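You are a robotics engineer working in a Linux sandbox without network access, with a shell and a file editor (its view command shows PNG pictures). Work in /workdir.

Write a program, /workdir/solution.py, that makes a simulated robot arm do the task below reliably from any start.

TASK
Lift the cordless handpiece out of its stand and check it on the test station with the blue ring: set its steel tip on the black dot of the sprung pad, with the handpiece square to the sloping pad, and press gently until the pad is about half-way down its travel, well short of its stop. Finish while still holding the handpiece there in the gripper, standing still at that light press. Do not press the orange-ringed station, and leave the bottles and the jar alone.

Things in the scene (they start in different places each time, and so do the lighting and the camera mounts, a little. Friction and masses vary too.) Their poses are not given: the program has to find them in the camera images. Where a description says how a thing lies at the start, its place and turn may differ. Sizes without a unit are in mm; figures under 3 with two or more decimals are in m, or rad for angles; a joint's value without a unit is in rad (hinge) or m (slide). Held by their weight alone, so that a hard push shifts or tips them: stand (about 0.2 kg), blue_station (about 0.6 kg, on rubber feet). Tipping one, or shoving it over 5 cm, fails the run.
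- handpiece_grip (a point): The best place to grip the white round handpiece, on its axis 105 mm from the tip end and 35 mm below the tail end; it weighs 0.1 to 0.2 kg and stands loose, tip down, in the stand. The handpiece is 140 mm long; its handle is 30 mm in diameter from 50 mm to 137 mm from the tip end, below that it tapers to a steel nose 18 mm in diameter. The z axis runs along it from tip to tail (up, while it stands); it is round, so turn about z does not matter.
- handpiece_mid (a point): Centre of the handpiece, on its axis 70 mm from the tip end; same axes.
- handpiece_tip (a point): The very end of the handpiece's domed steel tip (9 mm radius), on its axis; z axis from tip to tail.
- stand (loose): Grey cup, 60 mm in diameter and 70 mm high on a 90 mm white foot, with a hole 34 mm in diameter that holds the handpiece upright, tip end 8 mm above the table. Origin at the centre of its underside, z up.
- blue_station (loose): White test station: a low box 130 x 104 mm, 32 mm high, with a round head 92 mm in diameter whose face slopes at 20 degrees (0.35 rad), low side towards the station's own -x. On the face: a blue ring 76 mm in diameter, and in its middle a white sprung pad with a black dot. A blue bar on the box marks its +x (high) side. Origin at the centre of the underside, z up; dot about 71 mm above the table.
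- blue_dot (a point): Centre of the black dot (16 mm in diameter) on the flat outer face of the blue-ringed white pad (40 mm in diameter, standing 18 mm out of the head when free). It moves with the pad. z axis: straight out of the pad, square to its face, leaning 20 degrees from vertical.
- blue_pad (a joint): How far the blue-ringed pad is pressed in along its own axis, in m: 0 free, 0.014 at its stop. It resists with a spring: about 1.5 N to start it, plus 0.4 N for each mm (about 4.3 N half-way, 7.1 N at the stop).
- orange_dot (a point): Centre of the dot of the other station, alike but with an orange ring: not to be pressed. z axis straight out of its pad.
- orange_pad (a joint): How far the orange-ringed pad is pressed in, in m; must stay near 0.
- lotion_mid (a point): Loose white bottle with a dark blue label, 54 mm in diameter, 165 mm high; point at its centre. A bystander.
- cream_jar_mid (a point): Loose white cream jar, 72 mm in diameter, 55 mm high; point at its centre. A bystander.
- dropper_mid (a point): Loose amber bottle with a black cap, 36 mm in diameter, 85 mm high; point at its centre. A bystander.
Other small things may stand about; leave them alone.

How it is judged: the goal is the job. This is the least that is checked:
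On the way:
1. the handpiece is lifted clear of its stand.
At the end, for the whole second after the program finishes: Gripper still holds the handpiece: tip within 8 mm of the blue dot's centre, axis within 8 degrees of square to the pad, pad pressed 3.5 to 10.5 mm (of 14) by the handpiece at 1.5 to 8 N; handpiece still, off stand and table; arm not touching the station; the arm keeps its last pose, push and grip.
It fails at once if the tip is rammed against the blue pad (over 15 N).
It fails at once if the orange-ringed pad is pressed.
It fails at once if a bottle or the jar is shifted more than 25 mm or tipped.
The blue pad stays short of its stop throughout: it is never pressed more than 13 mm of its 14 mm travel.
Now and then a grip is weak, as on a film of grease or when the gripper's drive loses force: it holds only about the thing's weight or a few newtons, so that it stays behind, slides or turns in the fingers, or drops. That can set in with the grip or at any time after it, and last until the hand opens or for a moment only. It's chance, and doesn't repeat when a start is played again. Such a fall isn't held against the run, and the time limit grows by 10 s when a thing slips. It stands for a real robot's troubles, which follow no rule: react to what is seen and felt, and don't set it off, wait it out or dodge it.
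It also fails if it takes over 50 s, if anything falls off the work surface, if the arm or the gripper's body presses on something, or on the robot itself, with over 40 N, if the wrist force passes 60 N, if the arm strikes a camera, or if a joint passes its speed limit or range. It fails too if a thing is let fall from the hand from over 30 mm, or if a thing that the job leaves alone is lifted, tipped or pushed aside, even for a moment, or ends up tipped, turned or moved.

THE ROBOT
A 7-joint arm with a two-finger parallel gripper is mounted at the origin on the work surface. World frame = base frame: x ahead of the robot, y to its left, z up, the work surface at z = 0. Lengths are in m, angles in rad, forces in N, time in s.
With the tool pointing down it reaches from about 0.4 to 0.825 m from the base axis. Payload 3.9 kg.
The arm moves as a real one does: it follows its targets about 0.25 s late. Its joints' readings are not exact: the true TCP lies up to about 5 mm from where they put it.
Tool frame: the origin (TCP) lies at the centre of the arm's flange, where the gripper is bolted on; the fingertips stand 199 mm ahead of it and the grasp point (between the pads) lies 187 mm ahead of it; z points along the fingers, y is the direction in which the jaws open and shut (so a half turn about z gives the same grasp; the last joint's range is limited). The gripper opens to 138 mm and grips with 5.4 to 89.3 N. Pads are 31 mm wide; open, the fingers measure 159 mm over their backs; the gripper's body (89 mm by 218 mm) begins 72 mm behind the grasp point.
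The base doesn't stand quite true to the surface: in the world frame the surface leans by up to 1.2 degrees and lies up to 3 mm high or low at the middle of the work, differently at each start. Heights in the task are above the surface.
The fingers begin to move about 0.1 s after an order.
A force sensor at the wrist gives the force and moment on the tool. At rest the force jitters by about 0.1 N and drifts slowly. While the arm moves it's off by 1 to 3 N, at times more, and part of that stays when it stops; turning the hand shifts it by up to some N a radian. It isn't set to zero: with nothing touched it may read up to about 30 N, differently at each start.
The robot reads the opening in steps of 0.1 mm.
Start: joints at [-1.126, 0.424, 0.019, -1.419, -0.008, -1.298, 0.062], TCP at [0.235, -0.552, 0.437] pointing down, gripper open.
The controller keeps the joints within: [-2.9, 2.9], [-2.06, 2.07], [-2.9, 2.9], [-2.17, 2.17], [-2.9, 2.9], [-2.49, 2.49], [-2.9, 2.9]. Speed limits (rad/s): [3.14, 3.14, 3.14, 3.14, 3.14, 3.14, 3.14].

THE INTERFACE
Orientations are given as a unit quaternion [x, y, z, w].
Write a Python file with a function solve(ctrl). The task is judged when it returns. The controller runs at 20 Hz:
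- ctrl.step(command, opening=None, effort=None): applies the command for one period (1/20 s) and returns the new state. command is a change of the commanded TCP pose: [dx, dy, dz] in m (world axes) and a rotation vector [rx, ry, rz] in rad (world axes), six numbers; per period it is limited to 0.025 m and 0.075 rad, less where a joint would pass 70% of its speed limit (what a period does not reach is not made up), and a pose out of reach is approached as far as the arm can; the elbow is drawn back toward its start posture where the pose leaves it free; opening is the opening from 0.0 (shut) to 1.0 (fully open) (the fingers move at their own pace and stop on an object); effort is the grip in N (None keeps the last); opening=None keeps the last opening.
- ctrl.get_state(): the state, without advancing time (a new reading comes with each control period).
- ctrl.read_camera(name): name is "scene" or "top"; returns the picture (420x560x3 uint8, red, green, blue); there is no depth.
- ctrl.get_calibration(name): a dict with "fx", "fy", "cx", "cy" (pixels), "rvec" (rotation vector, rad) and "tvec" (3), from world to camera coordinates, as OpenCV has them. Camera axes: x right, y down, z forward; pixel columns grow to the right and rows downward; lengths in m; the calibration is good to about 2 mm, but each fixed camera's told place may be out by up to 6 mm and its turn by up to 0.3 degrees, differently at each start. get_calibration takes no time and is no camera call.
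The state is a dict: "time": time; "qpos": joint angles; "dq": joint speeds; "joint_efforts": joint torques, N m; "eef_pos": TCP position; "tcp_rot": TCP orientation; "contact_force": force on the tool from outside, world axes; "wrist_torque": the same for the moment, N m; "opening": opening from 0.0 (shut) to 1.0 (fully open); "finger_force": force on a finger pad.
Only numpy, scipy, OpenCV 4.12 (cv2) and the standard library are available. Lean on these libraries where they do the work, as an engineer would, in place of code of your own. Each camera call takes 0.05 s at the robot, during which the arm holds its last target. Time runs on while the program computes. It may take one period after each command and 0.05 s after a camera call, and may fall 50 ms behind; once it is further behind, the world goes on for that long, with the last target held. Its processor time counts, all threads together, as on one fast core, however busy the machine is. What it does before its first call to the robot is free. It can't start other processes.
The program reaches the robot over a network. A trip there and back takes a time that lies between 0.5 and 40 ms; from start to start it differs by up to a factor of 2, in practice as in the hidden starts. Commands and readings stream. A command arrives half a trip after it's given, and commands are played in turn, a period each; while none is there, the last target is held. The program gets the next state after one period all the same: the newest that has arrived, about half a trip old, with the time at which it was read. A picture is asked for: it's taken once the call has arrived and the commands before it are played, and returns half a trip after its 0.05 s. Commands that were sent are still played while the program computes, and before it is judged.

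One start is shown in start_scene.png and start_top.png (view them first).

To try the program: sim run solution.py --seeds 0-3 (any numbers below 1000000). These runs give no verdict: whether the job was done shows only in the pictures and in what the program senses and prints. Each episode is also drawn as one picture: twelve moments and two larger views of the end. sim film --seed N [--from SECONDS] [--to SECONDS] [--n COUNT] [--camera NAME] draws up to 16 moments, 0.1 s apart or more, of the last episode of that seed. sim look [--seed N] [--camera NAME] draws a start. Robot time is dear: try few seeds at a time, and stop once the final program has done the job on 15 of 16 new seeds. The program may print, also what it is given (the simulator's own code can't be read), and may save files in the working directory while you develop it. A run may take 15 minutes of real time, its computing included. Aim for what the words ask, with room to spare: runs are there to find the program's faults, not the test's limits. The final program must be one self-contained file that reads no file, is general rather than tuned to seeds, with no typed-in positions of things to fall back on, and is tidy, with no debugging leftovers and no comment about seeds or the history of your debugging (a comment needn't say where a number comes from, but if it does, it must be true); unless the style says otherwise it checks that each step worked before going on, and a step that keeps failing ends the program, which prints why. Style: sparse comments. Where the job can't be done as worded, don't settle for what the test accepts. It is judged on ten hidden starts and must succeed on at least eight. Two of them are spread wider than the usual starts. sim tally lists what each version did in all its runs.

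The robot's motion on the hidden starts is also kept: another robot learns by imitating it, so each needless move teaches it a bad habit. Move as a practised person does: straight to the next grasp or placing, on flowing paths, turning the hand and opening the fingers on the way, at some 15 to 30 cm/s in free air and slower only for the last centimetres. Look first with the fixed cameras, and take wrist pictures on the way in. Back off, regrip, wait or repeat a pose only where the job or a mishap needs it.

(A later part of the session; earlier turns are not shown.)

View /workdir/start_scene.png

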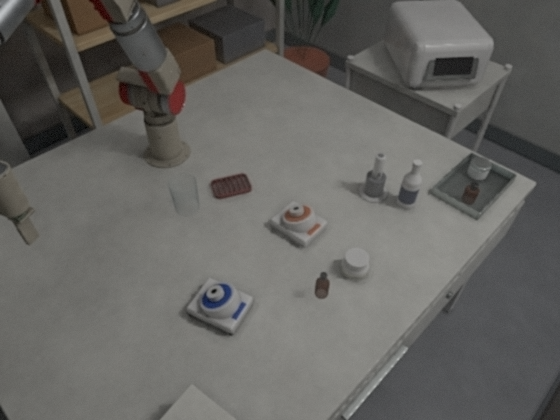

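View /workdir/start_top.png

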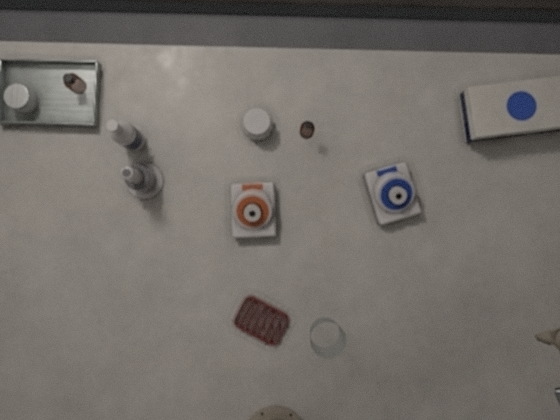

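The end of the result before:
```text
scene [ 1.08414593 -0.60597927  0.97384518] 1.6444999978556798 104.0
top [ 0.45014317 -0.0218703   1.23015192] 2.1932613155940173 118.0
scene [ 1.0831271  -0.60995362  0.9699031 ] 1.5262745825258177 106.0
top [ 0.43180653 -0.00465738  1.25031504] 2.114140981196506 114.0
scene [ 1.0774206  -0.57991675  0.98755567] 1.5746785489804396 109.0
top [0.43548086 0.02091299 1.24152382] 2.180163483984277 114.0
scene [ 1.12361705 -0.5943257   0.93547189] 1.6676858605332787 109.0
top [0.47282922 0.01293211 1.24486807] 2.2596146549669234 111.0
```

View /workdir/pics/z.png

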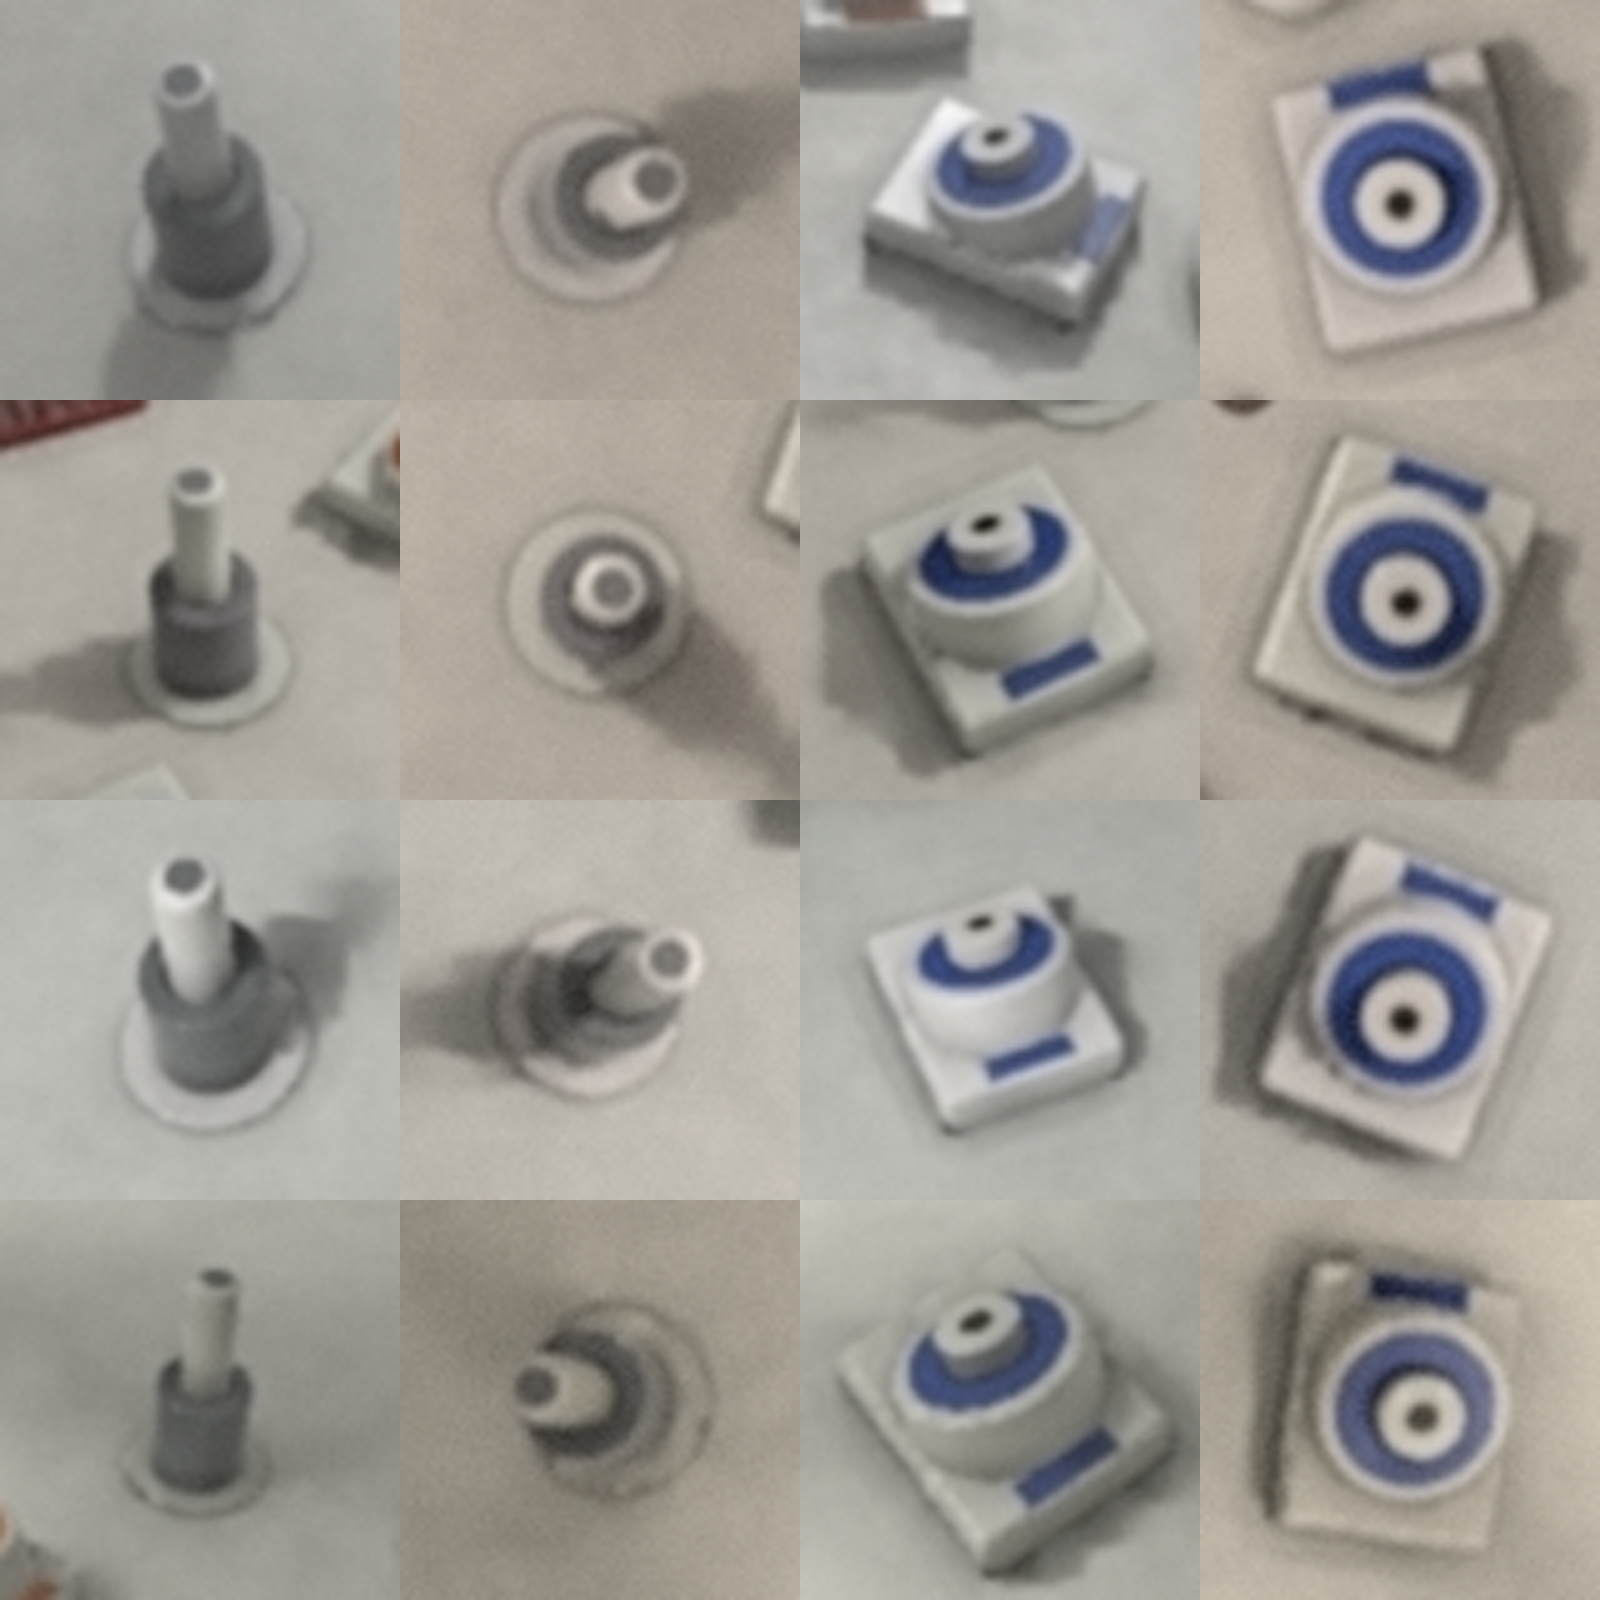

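```bash
cd /workdir; cat > proto.py <<'E'
import pickle,numpy as np,cv2,time
from scipy import ndimage
class Cam:
    def __init__(s,c):
        s.K=np.array([[c['fx'],0,c['cx']],[0,c['fy'],c['cy']],[0,0,1]]);s.R=cv2.Rodrigues(np.array(c['rvec']))[0];s.t=np.array(c['tvec']);s.C=-s.R.T@s.t
    def project(s,P):
        q=(np.asarray(P)@s.R.T+s.t)@s.K.T;return q[...,:2]/q[...,2:]
    def ray(s,uv):
        d=s.R.T@np.linalg.solve(s.K,[uv[0],uv[1],1]);return d/np.linalg.norm(d)
    def at(s,uv,z):
        d=s.ray(uv);return s.C+d*(z-s.C[2])/d[2]
def spots(g,s1=1.3):
    l=np.log(g+5)
    d=cv2.GaussianBlur(l,(0,0),s1*2)-cv2.GaussianBlur(l,(0,0),s1)
    bh=cv2.morphologyEx(cv2.GaussianBlur(l,(0,0),.7),cv2.MORPH_BLACKHAT,cv2.getStructuringElement(cv2.MORPH_ELLIPSE,(11,11)))
    return l
def tri(cams,uvs):
    A=np.zeros((3,3));b=np.zeros(3)
    for c,uv in zip(cams,uvs):
        d=c.ray(uv);M=np.eye(3)-np.outer(d,d);A+=M;b+=M@c.C
    p=np.linalg.solve(A,b)
    d0,d1=cams[0].ray(uvs[0]),cams[1].ray(uvs[1]);n=np.cross(d0,d1);n/=np.linalg.norm(n)
    return p,(cams[0].C-cams[1].C)@n
def cen(g,uv,r=3):
    uv=np.array(uv,float)
    for _ in range(8):
        p=cv2.getRectSubPix(g,(13,13),tuple(uv));y,x=np.mgrid[-6:7,-6:7]
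        w=np.exp(-(x*x+y*y)/(2*1.5**2));k=np.clip(np.percentile(p[x*x+y*y<25],70)-p,0,None)*w
        uv+=1.3*np.array([(k*x).sum(),(k*y).sum()])/k.sum()
    return uv
man={0:[(206.5,256),(386.5,216),(338.5,215),(220,170.5)],3:[(255,201),(311.5,223.5),(238,270),(373,193)],12:[(211,300),(418.5,174),(233,224.5),(316,254)],8:[(343,145.5),(133,233),(204.5,309),(407,200)]}
if __name__=='__main__':
  for s,p in man.items():
    d=pickle.load(open(f'data/s{s}.pkl','rb'));cams=[Cam(d[n+'_cal']) for n in('scene','top')];G=[np.mean(d[n],0).mean(2).astype(np.float32) for n in('scene','top')]
    for k in (0,2):
        uv=[cen(G[i],p[k+i]) for i in (0,1)];print(s,np.round(uv,1).tolist(),tri(cams,uv))
    P=tri(cams,uv)[0]
    ims=[]
    for i,n in enumerate(('scene','top')):
      x,y=np.meshgrid(np.arange(-100,100,.5)/1e3,np.arange(-100,100,.5)/1e3)
      W=np.stack([P[0]-y,P[1]-x,x*0+P[2]-.039],-1);m=cams[i].project(W).astype(np.float32)
      im=cv2.remap(np.mean(d[n],0).astype(np.float32),m[...,0],m[...,1],cv2.INTER_CUBIC)[...,::-1]*1.5
      im[::20,::20]=(0,0,255);im[200,:]=im[:,200]=(0,255,0);ims.append(im)
    man[s]=np.vstack(ims)
  cv2.imwrite('pics/z.png',np.hstack(list(man.values())))
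E
python3 proto.py
```

View /workdir/pics/z.png

```text
0 [[205.8, 255.8], [386.7, 215.7]] (array([ 0.54285125, -0.24101677,  0.15837623]), np.float64(0.006431718484887421))
0 [[338.7, 214.9], [219.5, 170.4]] (array([0.65645495, 0.12451847, 0.0883182 ]), np.float64(0.00473206496699534))
3 [[254.2, 200.8], [312.1, 223.3]] (array([ 0.51054529, -0.05688525,  0.14544441]), np.float64(-0.000646995367740135))
3 [[237.7, 269.4], [372.8, 193.2]] (array([ 0.59041902, -0.20065725,  0.07101978]), np.float64(-0.00214194259296601))
12 [[210.5, 299.6], [418.2, 173.3]] (array([ 0.63952428, -0.31041258,  0.14483607]), np.float64(0.0006375290547902798))
12 [[232.6, 224.1], [315.4, 253.6]] (array([ 0.46353661, -0.0895837 ,  0.06184144]), np.float64(0.0005230926146100358))
8 [[343.3, 145.5], [132.7, 232.0]] (array([0.50414197, 0.30509628, 0.13533826]), np.float64(-0.0038393005785068582))
8 [[204.8, 308.9], [407.0, 200.1]] (array([ 0.5972075 , -0.31457576,  0.0646834 ]), np.float64(-0.005424376928362969))
[ WARN:0@0.532] global loadsave.cpp:1063 imwrite_ Unsupported depth image for selected encoder is fallbacked to CV_8U.
```

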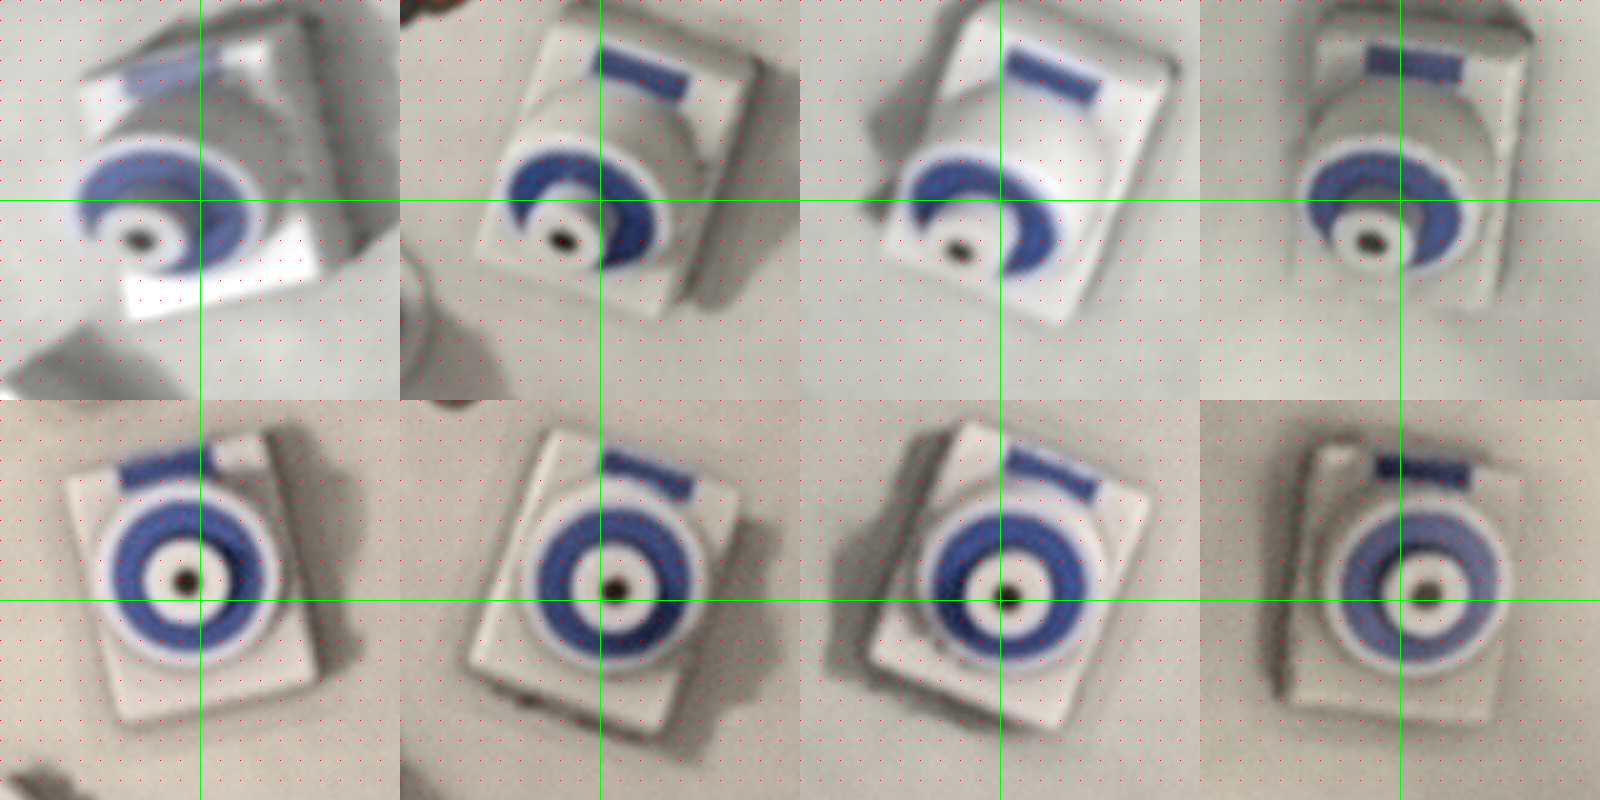

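```bash
cd /workdir; cat > vis.py <<'E'
import cv2
import numpy as np
from scipy.optimize import least_squares
from scipy.spatial.transform import Rotation

UP = np.array([0.0, 0.0, 1.0])
SLOPE = 0.35
DOT_HEIGHT = 0.071
TAIL_HEIGHT = 0.148
class Failure(Exception): pass

def unit(v):
    return v / np.linalg.norm(v)

class Camera:
    def __init__(self, cal):
        self.K = np.array([[cal["fx"], 0, cal["cx"]], [0, cal["fy"], cal["cy"]], [0, 0, 1]])
        self.R = Rotation.from_rotvec(np.array(cal["rvec"])).as_matrix()
        self.centre = -self.R.T @ np.array(cal["tvec"])

    def project(self, points, error=np.zeros(6)):
        R = self.R @ cv2.Rodrigues(error[3:])[0]
        q = (points - self.centre - error[:3]) @ (self.K @ R).T
        return q[..., :2] / q[..., 2:]

    def at_height(self, pixel, z):
        ray = self.R.T @ np.linalg.solve(self.K, [*pixel, 1])
        return self.centre + ray * (z - self.centre[2]) / ray[2]

def circle(centre, axis, radius, n=24):
    a = unit(np.cross(axis, [0.31, 0.95, 0.02]))
    t = np.linspace(0, 2 * np.pi, n, endpoint=False)[:, None]
    return centre + radius * (np.cos(t) * a + np.sin(t) * np.cross(axis, a))

def render(camera, parts, corner, size, base):
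    """Paints convex parts, (points, shade) from back to front, into a square window."""
    canvas = np.full((size * 4, size * 4), base, np.float32)
    for points, shade in parts:
        outline = ((camera.project(points) - corner + 0.5) * 4 - 0.5) * 16
        cv2.fillConvexPoly(canvas, cv2.convexHull(np.rint(outline).astype(np.int32)), shade, shift=4)
    return cv2.GaussianBlur(cv2.resize(canvas, (size, size), interpolation=cv2.INTER_AREA), (0, 0), 0.7)

def tube(origin, axis, z0, z1, r):
    return np.vstack([circle(origin + z * axis, axis, r) for z in (z0, z1)])

def stand_parts(tail):
    foot = tail - TAIL_HEIGHT * UP
    return [(tube(foot, UP, 0, 0.006, 0.045), 1.0), (tube(foot, UP, 0.006, 0.07, 0.03), 0.5),
            (tube(foot, UP, 0.07, 0.145, 0.015), 1.1), (circle(tail, UP, 0.010), 0.5)]

def pad_normal(yaw):
    return np.array([-np.sin(SLOPE) * np.cos(yaw), -np.sin(SLOPE) * np.sin(yaw), np.cos(SLOPE)])

def station_parts(dot, yaw):
    n = pad_normal(yaw)
    bar = np.array([[x, y, -0.039] for x in (0.058, 0.073) for y in (-0.025, 0.025)])
    face = circle(dot - 0.018 * n, n, 0.046)
    head = np.vstack([face, face * [1, 1, 0] + (dot[2] - 0.039) * UP])
    return [(dot + Rotation.from_rotvec(yaw * UP).apply(bar), 1.0), (head, 0.0),
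            (circle(dot - 0.018 * n, n, 0.038), 1.0), (tube(dot, n, -0.018, 0, 0.02), 0.0)]

def likeness(camera, image, parts, base):
    points = np.vstack([p for p, _ in parts])
    pixels = camera.project(points)
    size = int(np.ptp(pixels, axis=0).max()) + 6
    middle = (pixels.min(0) + pixels.max(0)) / 2
    corner = middle - (size - 1) / 2
    inside = render(camera, [(p, 1.0) for p, _ in parts], corner, size, 0.0) > 0.02
    model = render(camera, parts, corner, size, base)[inside]
    seen = cv2.getRectSubPix(image, (size, size), tuple(middle))[inside]
    return np.corrcoef(model, seen)[0, 1]

class View:
    def __init__(self, camera, picture):
        self.camera = camera
        rgb = picture.astype(np.float32)
        rgb /= np.median(rgb[150:300:4, 150:400:4], axis=(0, 1))
        self.grey = rgb.mean(2)
        self.blue = np.clip((rgb[..., 2] - rgb[..., :2].mean(2)) / (self.grey + 0.3), 0, 0.4)
        smooth = cv2.GaussianBlur(self.grey, (0, 0), 0.8)
        closed = cv2.morphologyEx(smooth, cv2.MORPH_CLOSE, cv2.getStructuringElement(cv2.MORPH_ELLIPSE, (11, 11)))
        depth = cv2.GaussianBlur(1 - smooth / closed, (0, 0), 1.2)
        peaks = (depth == cv2.dilate(depth, np.ones((5, 5)))) & (depth > 0.08)
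        self.spots = np.argwhere(peaks)[:, ::-1].astype(float)

    def centre_of(self, spot):
        y, x = np.mgrid[-5:6, -5:6]
        window = np.exp(-(x * x + y * y) / 6.0)
        for _ in range(6):
            patch = cv2.getRectSubPix(self.grey, (11, 11), tuple(spot))
            weight = np.clip(np.percentile(patch[window > 0.03], 60) - patch, 0, None) * window + 1e-9
            spot = spot + 1.4 * np.array([(weight * x).sum(), (weight * y).sum()]) / weight.sum()
        return spot
E
cat > t1.py <<'E'
import pickle,time,sys
from vis import *
def cands(top,scene,z,score,pre):
    out=[]
    for sp in top.spots:
        P=top.camera.at_height(sp,z)
        if not(0.25<np.hypot(*P[:2])<0.95): continue
        near=scene.spots[np.linalg.norm(scene.spots-scene.camera.project(P),axis=1)<11]
        if not len(near) or not pre(sp): continue
        a=top.centre_of(sp); sa=score(top,top.camera.at_height(a,z))
        if sa<0.3: continue
        for b in near:
            b=scene.centre_of(b); out.append((sa,score(scene,scene.camera.at_height(b,z)),a,b))
    return sorted(out,key=lambda o:-o[0]-o[1])
for s in range(16):
    d=pickle.load(open(f'data/s{s}.pkl','rb'));t=time.process_time()
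    sc,top=[View(Camera(d[n+'_cal']),d[n][0]) for n in('scene','top')];t1=time.process_time()
    o=cands(top,sc,TAIL_HEIGHT,lambda v,P:likeness(v.camera,v.grey,stand_parts(P),1.),lambda sp:True);t2=time.process_time()
    print(s,len(top.spots),len(sc.spots),'%.2f %.2f'%(t1-t,t2-t1),[(round(a,2),round(b,2),c.round(1).tolist(),e.round(1).tolist()) for a,b,c,e in o[:1]],[(round(a,2),round(b,2),c.round().tolist()) for a,b,c,e in o[1:3]])
    bl=cv2.blur(top.blue,(33,33))
    o=cands(top,sc,DOT_HEIGHT,lambda v,P:likeness(v.camera,v.blue,station_parts(P,0)[1:],0.),lambda sp:bl[int(sp[1]),int(sp[0])]>.05);t3=time.process_time()
    print('   %.2f'%(t3-t2),[(round(a,2),round(b,2),c.round(1).tolist(),e.round(1).tolist()) for a,b,c,e in o[:1]],[(round(a,2),round(b,2),c.round().tolist()) for a,b,c,e in o[1:3]])
    for v,uv in((top,o[0][2]),(sc,o[0][3])):
        P=v.camera.at_height(uv,DOT_HEIGHT);ys=np.arange(-80,80,1.)
        r=[likeness(v.camera,v.blue,station_parts(P,np.radians(y)),0.) for y in ys];print('      yaw',ys[np.argmax(r)],round(max(r),2),end='')
    print()
E
python3 t1.py | sed 's/np.float64//g'
```

```text
0 194 349 0.03 0.06 [((0.79), (0.64), [386.8, 215.6], [205.8, 255.8])] [((0.79), (0.39), [387.0, 216.0]), ((0.79), (0.26), [387.0, 216.0])]
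   0.02 [((0.95), (0.93), [219.5, 170.4], [338.7, 214.9])] [((0.95), (-0.05), [220.0, 170.0]), ((0.95), (-0.13), [220.0, 170.0])]
      yaw 14.0 0.97      yaw 14.0 0.89
1 339 391 0.03 0.05 [((0.64), (0.53), [234.4, 221.9], [297.2, 184.2])] [((0.43), (0.53), [241.0, 216.0]), ((0.43), (0.36), [241.0, 216.0])]
   0.02 [((0.97), (0.9), [347.4, 210.3], [238.0, 264.4])] [((0.97), (-0.18), [347.0, 210.0])]
      yaw -5.0 0.95      yaw -7.0 0.87
2 150 353 0.03 0.06 [((0.52), (0.64), [191.1, 217.2], [319.4, 158.1])] [((0.52), (0.64), [205.0, 223.0]), ((0.45), (0.52), [129.0, 156.0])]
   0.02 [((0.95), (0.85), [257.7, 181.1], [313.0, 221.8])] [((0.95), (-0.07), [258.0, 181.0]), ((0.95), (-0.13), [258.0, 181.0])]
      yaw -25.0 0.96      yaw -25.0 0.91
3 141 329 0.03 0.07 [((0.57), (0.66), [312.2, 223.4], [254.2, 200.9])] [((0.4), (0.66), [318.0, 231.0]), ((0.57), (0.36), [312.0, 223.0])]
   0.02 [((0.95), (0.91), [372.8, 193.2], [237.7, 269.4])] [((0.95), (-0.02), [373.0, 193.0])]
      yaw -20.0 0.95      yaw -18.0 0.93
4 199 374 0.03 0.06 [((0.77), (0.65), [214.4, 202.5], [324.0, 184.1])] [((0.77), (0.33), [214.0, 203.0]), ((0.39), (0.3), [48.0, 117.0])]
   0.02 [((0.94), (0.87), [319.3, 239.7], [243.3, 238.4])] [((0.94), (-0.22), [319.0, 240.0]), ((0.94), (-0.26), [319.0, 240.0])]
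      yaw -20.0 0.96      yaw -21.0 0.91
5 215 429 0.04 0.06 [((0.75), (0.67), [385.9, 275.4], [166.9, 223.0])] [((0.75), (0.28), [386.0, 275.0]), ((0.42), (0.6), [101.0, 166.0])]
   0.02 [((0.92), (-0.21), [141.4, 214.7], [344.7, 171.3])] [((0.92), (-0.22), [141.0, 215.0])]
      yaw -25.0 0.95      yaw 79.0 -0.05
6 435 360 0.03 0.06 [((0.74), (0.63), [334.8, 211.9], [245.1, 237.0])] [((0.34), (0.58), [132.0, 137.0]), ((0.74), (0.1), [335.0, 212.0])]
   0.02 [((0.97), (0.88), [198.9, 186.9], [338.4, 203.0])] [((0.97), (-0.16), [199.0, 187.0]), ((0.97), (-0.19), [199.0, 187.0])]
      yaw -10.0 0.93      yaw -10.0 0.85
7 136 296 0.03 0.04 [((0.7), (0.78), [404.0, 241.4], [189.5, 246.6])] [((0.7), (0.3), [404.0, 241.0]), ((0.35), (0.61), [137.0, 146.0])]
   0.02 [((0.95), (0.92), [276.3, 232.9], [273.8, 206.0])] [((0.95), (0.06), [276.0, 233.0])]
      yaw 19.0 0.96      yaw 20.0 0.94
8 229 348 0.03 0.06 [((0.8), (0.81), [132.7, 232.0], [343.3, 145.5])] [((0.8), (0.41), [133.0, 232.0]), ((0.39), (0.15), [29.0, 108.0])]
   0.02 [((0.95), (0.93), [407.0, 200.1], [204.8, 308.8])] [((0.95), (-0.01), [407.0, 200.0])]
      yaw -8.0 0.95      yaw -9.0 0.92
9 218 386 0.03 0.06 [((0.71), (0.63), [424.9, 293.8], [123.8, 240.4])] [((0.71), (0.36), [425.0, 294.0]), ((0.45), (0.43), [129.0, 166.0])]
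   0.02 [((0.93), (0.91), [302.7, 240.3], [241.4, 227.5])] [((0.93), (-0.04), [303.0, 240.0]), ((0.93), (-0.05), [303.0, 240.0])]
      yaw 24.0 0.96      yaw 23.0 0.9
10 230 359 0.03 0.06 [((0.7), (0.56), [400.6, 258.9], [154.8, 240.6])] [((0.7), (0.38), [401.0, 259.0]), ((0.7), (0.36), [401.0, 259.0])]
   0.02 [((0.94), (0.91), [301.3, 189.7], [267.6, 239.5])] [((0.94), (-0.01), [301.0, 190.0]), ((0.94), (-0.06), [301.0, 190.0])]
      yaw 20.0 0.96      yaw 20.0 0.91
11 236 390 0.03 0.05 [((0.78), (0.77), [223.4, 252.0], [293.6, 164.5])] [((0.36), (0.18), [46.0, 124.0]), ((0.36), (0.14), [46.0, 124.0])]
   0.01 [((0.91), (0.84), [423.5, 250.0], [165.1, 282.4])] [((0.91), (-0.24), [424.0, 250.0])]
      yaw -22.0 0.94      yaw -22.0 0.89
12 157 327 0.03 0.05 [((0.5), (0.73), [418.2, 173.4], [210.5, 299.6])] [((0.5), (0.21), [418.0, 173.0])]
   0.02 [((0.93), (0.88), [315.4, 253.6], [232.6, 224.1])] []
      yaw -23.0 0.96      yaw -23.0 0.94
13 124 346 0.03 0.04 [((0.78), (0.68), [416.0, 191.2], [202.0, 286.3])] [((0.78), (0.34), [416.0, 191.0]), ((0.44), (0.55), [98.0, 164.0])]
   0.02 [((0.92), (0.77), [311.7, 264.6], [231.4, 219.9])] [((0.92), (-0.13), [312.0, 265.0]), ((0.92), (-0.2), [312.0, 265.0])]
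      yaw -28.0 0.96      yaw -29.0 0.86
14 145 310 0.03 0.06 [((0.62), (0.9), [245.1, 223.3], [277.6, 179.1])] [((0.47), (0.9), [242.0, 233.0]), ((0.32), (0.9), [238.0, 230.0])]
   0.01 [((0.96), (0.96), [402.4, 255.9], [159.3, 262.8])] []
      yaw 12.0 0.95      yaw 12.0 0.96
15 111 330 0.03 0.04 [((0.7), (0.9), [201.6, 241.4], [296.6, 157.8])] []
   0.01 [((0.95), (0.95), [382.0, 213.6], [211.1, 275.1])] []
      yaw -9.0 0.93      yaw -7.0 0.95
```

```bash
cd /workdir; cat > zoom2.py <<'E'
import pickle
from vis import *
T={2:([191.1,217.2],[319.4,158.1]),1:([234.4, 221.9], [297.2, 184.2]),12:([418.2, 173.4], [210.5, 299.6]),13:([416.0, 191.2], [202.0, 286.3])}
rows=[]
for s,p in T.items():
    d=pickle.load(open(f'data/s{s}.pkl','rb'));r=[]
    for n,uv in zip(('top','scene'),p):
        v=View(Camera(d[n+'_cal']),np.mean(d[n],0));P=v.camera.at_height(uv,TAIL_HEIGHT)
        c=np.rint(v.camera.project(P-.08*UP)-32).astype(int)
        r+=[v.grey[c[1]:c[1]+64,c[0]:c[0]+64],render(v.camera,stand_parts(P),c,64,1.)]
    rows.append(np.hstack(r))
d=pickle.load(open(f'data/s5.pkl','rb'))
im=cv2.resize(np.vstack(rows)*170,None,fx=5,fy=5,interpolation=cv2.INTER_CUBIC)
z=cv2.resize(np.mean(d['scene'],0)[140:204,310:374,::-1]*1.6,None,fx=5,fy=5,interpolation=cv2.INTER_CUBIC)
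cv2.imwrite('pics/z.png',np.clip(np.hstack([np.dstack([im]*3),np.vstack([z]*4)]),0,255).astype(np.uint8))
E
python3 zoom2.py
```

View /workdir/pics/z.png

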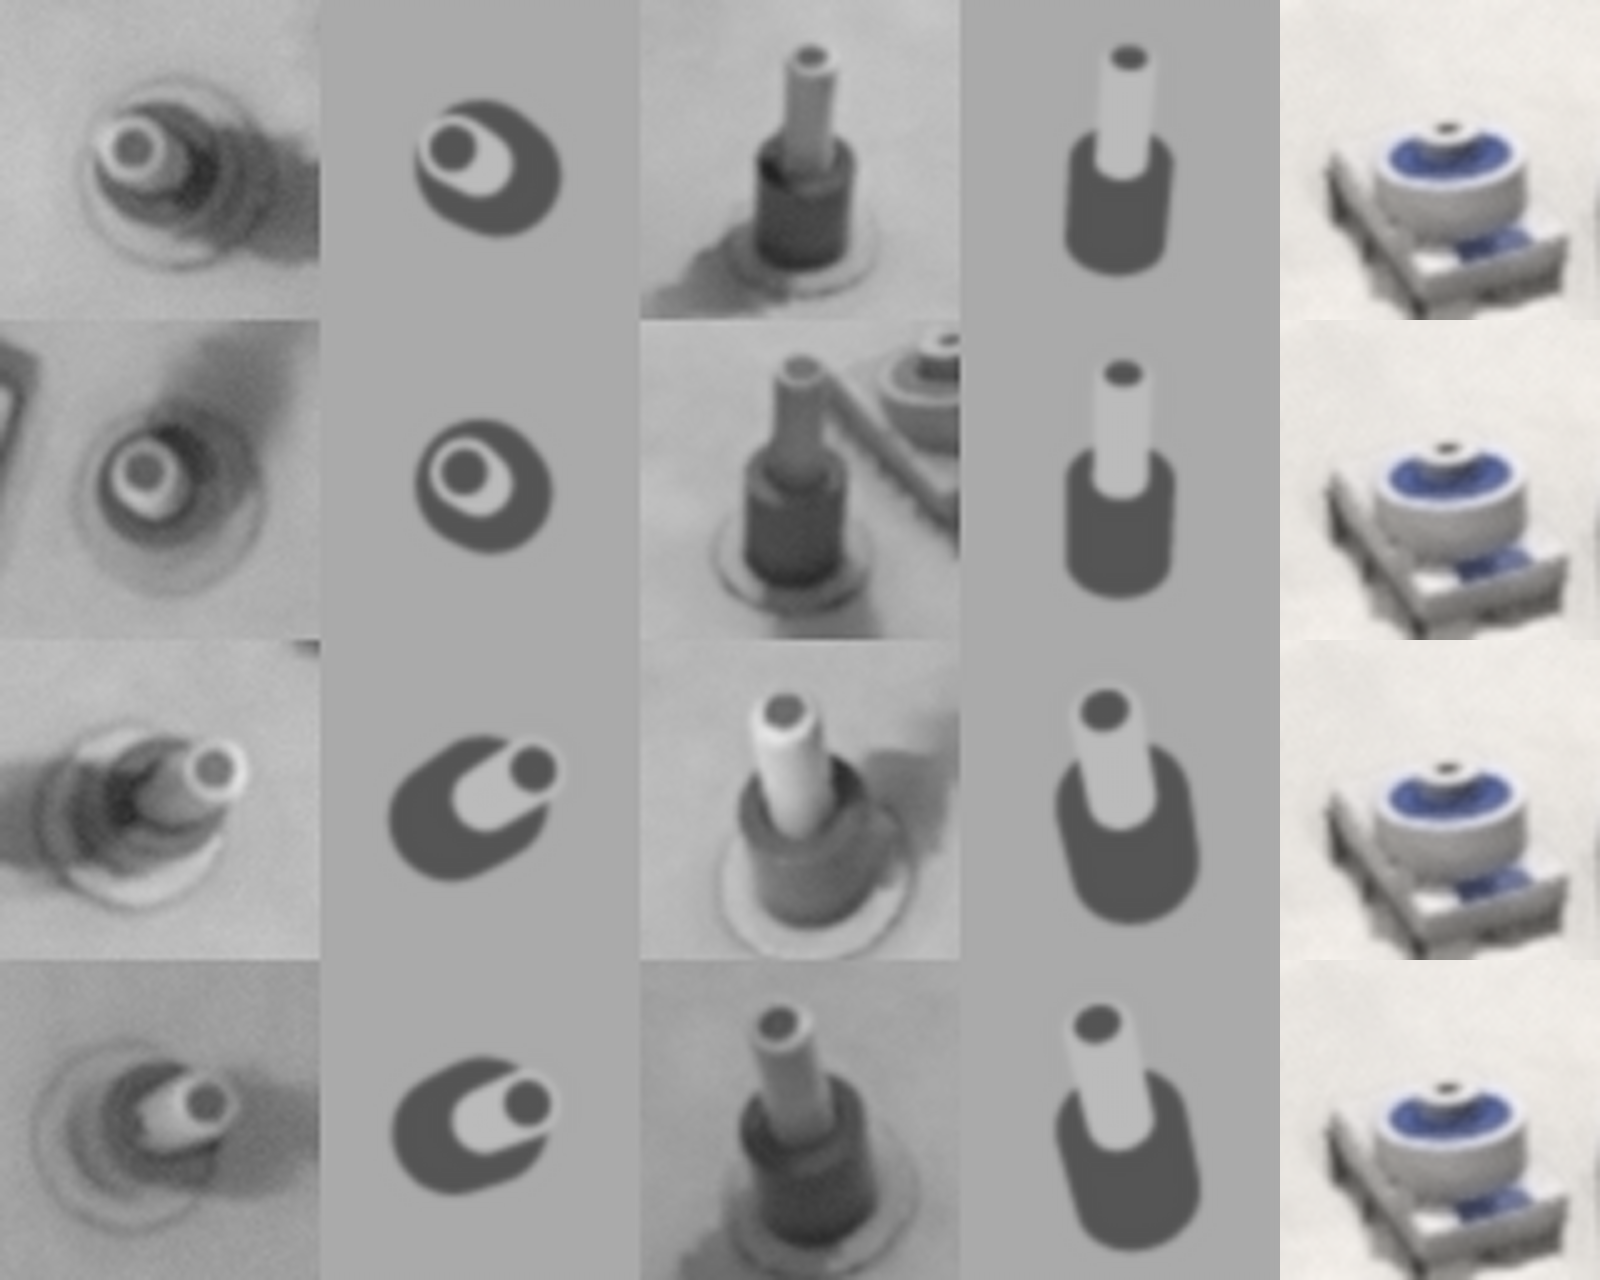

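```bash
cd /workdir; python3 - <<'E'
s=open('vis.py').read()
a=s.index('def stand_parts');b=s.index('def pad_normal')
s=s[:a]+'''def stand_parts(tail):
    foot = tail - TAIL_HEIGHT * UP
    return [(tube(foot, UP, 0, 0.006, 0.046), 0.8), (circle(foot + 0.006 * UP, UP, 0.044), 1.0),
            (tube(foot, UP, 0.006, 0.07, 0.03), 0.55), (tube(foot, UP, 0.07, 0.145, 0.015), 0.85),
            (circle(tail - 0.002 * UP, UP, 0.0145), 1.1), (circle(tail, UP, 0.0095), 0.6)]

'''+s[b:]
a=s.index('def likeness');b=s.index('class View')
s=s[:a]+'''def detail(image):
    return image - cv2.GaussianBlur(image, (0, 0), 2.5)

def match(camera, image, parts, base, reach):
    """Best correlation of a painted model with the image within reach pixels, and the shift that gives it."""
    pixels = camera.project(np.vstack([points for points, _ in parts]))
    size = int(np.ptp(pixels, axis=0).max()) + 6
    middle = (pixels.min(0) + pixels.max(0)) / 2
    model = detail(render(camera, parts, middle - (size - 1) / 2, size, base))
    seen = detail(cv2.getRectSubPix(image, (size + 2 * reach,) * 2, tuple(middle)))
    _, score, _, at = cv2.minMaxLoc(cv2.matchTemplate(seen, model, cv2.TM_CCOEFF_NORMED))
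    return score, np.array(at) - reach

'''+s[b:]
s+='''
def find_tail(top, scene):
    best = (0, None)
    allc=[]
    for spot in top.spots:
        point = top.camera.at_height(spot, TAIL_HEIGHT)
        if not 0.3 < np.hypot(*point[:2]) < 0.9:
            continue
        parts = stand_parts(point)
        above, shift = match(top.camera, top.grey, parts, 1.0, 1)
        if above < 0.2: continue
        aside, offset = match(scene.camera, scene.grey, parts, 1.0, 10)
        allc.append((above,aside,top.centre_of(spot + shift), scene.centre_of(scene.camera.project(point) + offset),scene.camera.project(point) + offset))
    return sorted(allc,key=lambda o:-o[0]-o[1])

def find_dot(top, scene):
    ringed = cv2.blur(top.blue, (33, 33))
    allc=[]
    for spot in top.spots:
        if ringed[int(spot[1]), int(spot[0])] < 0.03: continue
        point = top.camera.at_height(spot, DOT_HEIGHT)
        allc.append((match(top.camera, top.blue, station_parts(point, 0)[1:], 0.0, 0)[0],spot))
    allc.sort(key=lambda o:-o[0])
    spot=top.centre_of(allc[0][1]);point = top.camera.at_height(spot, DOT_HEIGHT)
    def best(yaws): return max(yaws,key=lambda y:match(top.camera, top.blue, station_parts(point, y), 0.0, 0)[0])
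    yaw=best(np.arange(-np.pi,np.pi,.2));yaw=best(yaw+np.arange(-.12,.13,.02))
    sc,off=match(scene.camera, scene.blue, station_parts(point, yaw), 0.0, 10)
    g=scene.camera.project(point) + off
    return [round(a[0],2) for a in allc[:2]],np.degrees(yaw),sc,spot,scene.centre_of(g),g
'''
open('vis.py','w').write(s)
E
cat > t1.py <<'E'
import pickle,time,sys
from vis import *
np.set_printoptions(precision=1,suppress=True)
for s in range(16):
    d=pickle.load(open(f'data/s{s}.pkl','rb'));t=time.process_time()
    sc,top=[View(Camera(d[n+'_cal']),d[n][0]) for n in('scene','top')];t1=time.process_time()
    o=find_tail(top,sc);t2=time.process_time()
    print(s,'%.2f %.2f'%(t1-t,t2-t1),[(round(a,2),round(b,2),c,e,e-f) for a,b,c,e,f in o[:1]],[(round(a,2),round(b,2),c.round().tolist()) for a,b,c,e,f in o[1:3]])
    r=find_dot(top,sc);print('      %.2f'%(time.process_time()-t2),r[0],round(r[1]),round(r[2],2),r[3],r[4],r[4]-r[5])
E
python3 t1.py | sed 's/np.float64//g;s/array//g'
```

```text
0 0.03 0.12 [(0.71, 0.75, ([386.8, 215.6]), ([205.9, 255.8]), ([-0.4,  0.7]))] [(0.3, 0.19, [220.0, 170.0]), (0.27, 0.14, [169.0, 248.0])]
      0.06 [0.74, 0.15] 13 0.86 [219.5 170.4] [338.7 214.9] [-0.5  0.7]
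1 0.03 0.11 [(0.72, 0.54, ([234.4, 221.9]), ([297.2, 184.2]), ([1. , 1.2]))] [(0.22, 0.53, [230.0, 231.0]), (0.21, 0.5, [241.0, 216.0])]
      0.05 [0.82, 0.14] -5 0.84 [347.4 210.3] [238.  264.4] [0.3 0.8]
2 0.03 0.13 [(0.7, 0.72, ([191.1, 217.2]), ([319.4, 158.1]), ([-1.2,  0.7]))] [(0.2, 0.73, [193.0, 228.0]), (0.22, 0.66, [202.0, 215.0])]
      0.05 [0.8, 0.14] -24 0.85 [257.7 181.1] [313.  221.8] [-0.6  0.3]
3 0.02 0.12 [(0.83, 0.69, ([312.2, 223.4]), ([254.2, 200.9]), ([-1. , -0.3]))] [(0.24, 0.67, [318.0, 231.0]), (0.25, 0.38, [117.0, 154.0])]
      0.06 [0.82, 0.23] -18 0.86 [372.8 193.2] [237.7 269.4] [-0.1  0.9]
4 0.02 0.10 [(0.71, 0.75, ([214.4, 202.5]), ([324. , 184.1]), ([1.2, 0.1]))] [(0.46, 0.18, [319.0, 240.0]), (0.27, 0.22, [407.0, 186.0])]
      0.06 [0.77, 0.14] -18 0.85 [319.3 239.7] [243.3 238.4] [-0.   0.7]
5 0.03 0.11 [(0.62, 0.68, ([385.9, 275.4]), ([166.9, 223. ]), ([-0.3,  0.6]))] [(0.21, 0.7, [377.0, 284.0]), (0.21, 0.67, [395.0, 275.0])]
      0.06 [0.69, 0.14] -25 0.75 [141.4 214.7] [344.8 171.3] [1.2 7.1]
6 0.02 0.11 [(0.71, 0.72, ([334.8, 211.9]), ([245.1, 237. ]), ([0.8, 0. ]))] [(0.2, 0.7, [338.0, 222.0]), (0.53, 0.21, [254.0, 255.0])]
      0.05 [0.85, 0.13] -10 0.82 [198.9 186.9] [338.4 203. ] [0.2 0.2]
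7 0.03 0.10 [(0.72, 0.74, ([404. , 241.4]), ([189.5, 246.6]), ([-0.8, -0.1]))] [(0.31, 0.19, [216.0, 184.0]), (0.3, 0.19, [276.0, 233.0])]
      0.05 [0.87, 0.13] 19 0.88 [276.3 232.9] [273.8 206. ] [-0.3  0.1]
8 0.02 0.13 [(0.65, 0.74, ([132.7, 232. ]), ([343.3, 145.5]), ([ 0.9, -0.2]))] [(0.55, 0.21, [229.0, 253.0]), (0.3, 0.21, [415.0, 193.0])]
      0.07 [0.75, 0.13] -7 0.86 [407.  200.1] [204.8 308.9] [ 0.4 -0. ]
9 0.03 0.12 [(0.67, 0.74, ([424.9, 293.8]), ([123.8, 240.4]), ([-0.1,  0. ]))] [(0.22, 0.7, [432.0, 288.0]), (0.51, 0.15, [216.0, 248.0])]
      0.08 [0.71, 0.15] 24 0.85 [302.7 240.3] [241.4 227.5] [0.6 0.3]
10 0.02 0.12 [(0.69, 0.69, ([400.6, 258.9]), ([154.8, 240.6]), ([-0.6,  0.2]))] [(0.41, 0.22, [301.0, 190.0]), (0.32, 0.24, [174.0, 204.0])]
      0.07 [0.83, 0.15] 19 0.86 [301.3 189.7] [267.6 239.5] [0.3 0.1]
11 0.02 0.12 [(0.74, 0.76, ([223.4, 252. ]), ([293.6, 164.5]), ([ 0.1, -0. ]))] [(0.2, 0.78, [225.0, 262.0]), (0.54, 0.22, [322.0, 263.0])]
      0.08 [0.73, 0.19] -22 0.84 [423.5 250. ] [165.1 282.4] [0.3 0.2]
12 0.02 0.12 [(0.69, 0.67, ([418.2, 173.4]), ([210.5, 299.6]), ([ 0.3, -0.9]))] [(0.33, 0.21, [315.0, 254.0]), (0.3, 0.23, [146.0, 196.0])]
      0.05 [0.75, 0.13] -23 0.88 [315.4 253.6] [232.6 224.1] [-0.2  0.4]
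13 0.02 0.09 [(0.66, 0.76, ([416. , 191.2]), ([202. , 286.3]), ([-0.4,  0.3]))] [(0.29, 0.73, [426.0, 193.0]), (0.3, 0.37, [99.0, 164.0])]
      0.05 [0.82, 0.13] -29 0.87 [311.7 264.6] [231.4 219.9] [0.2 0.7]
14 0.03 0.11 [(0.79, 0.74, ([245.1, 223.3]), ([277.6, 179.1]), ([-0.5, -0.3]))] [(0.24, 0.77, [242.0, 233.0]), (0.22, 0.76, [253.0, 218.0])]
      0.04 [0.86, 0.12] 13 0.9 [402.4 255.9] [159.3 262.8] [-0.1  0.3]
15 0.02 0.09 [(0.75, 0.79, ([201.6, 241.4]), ([296.6, 157.8]), ([0. , 0.1]))] [(0.47, 0.21, [310.0, 267.0]), (0.32, 0.21, [382.0, 214.0])]
      0.04 [0.84, 0.18] -8 0.91 [382.  213.6] [211.1 275.1] [-0.2  0.5]
```

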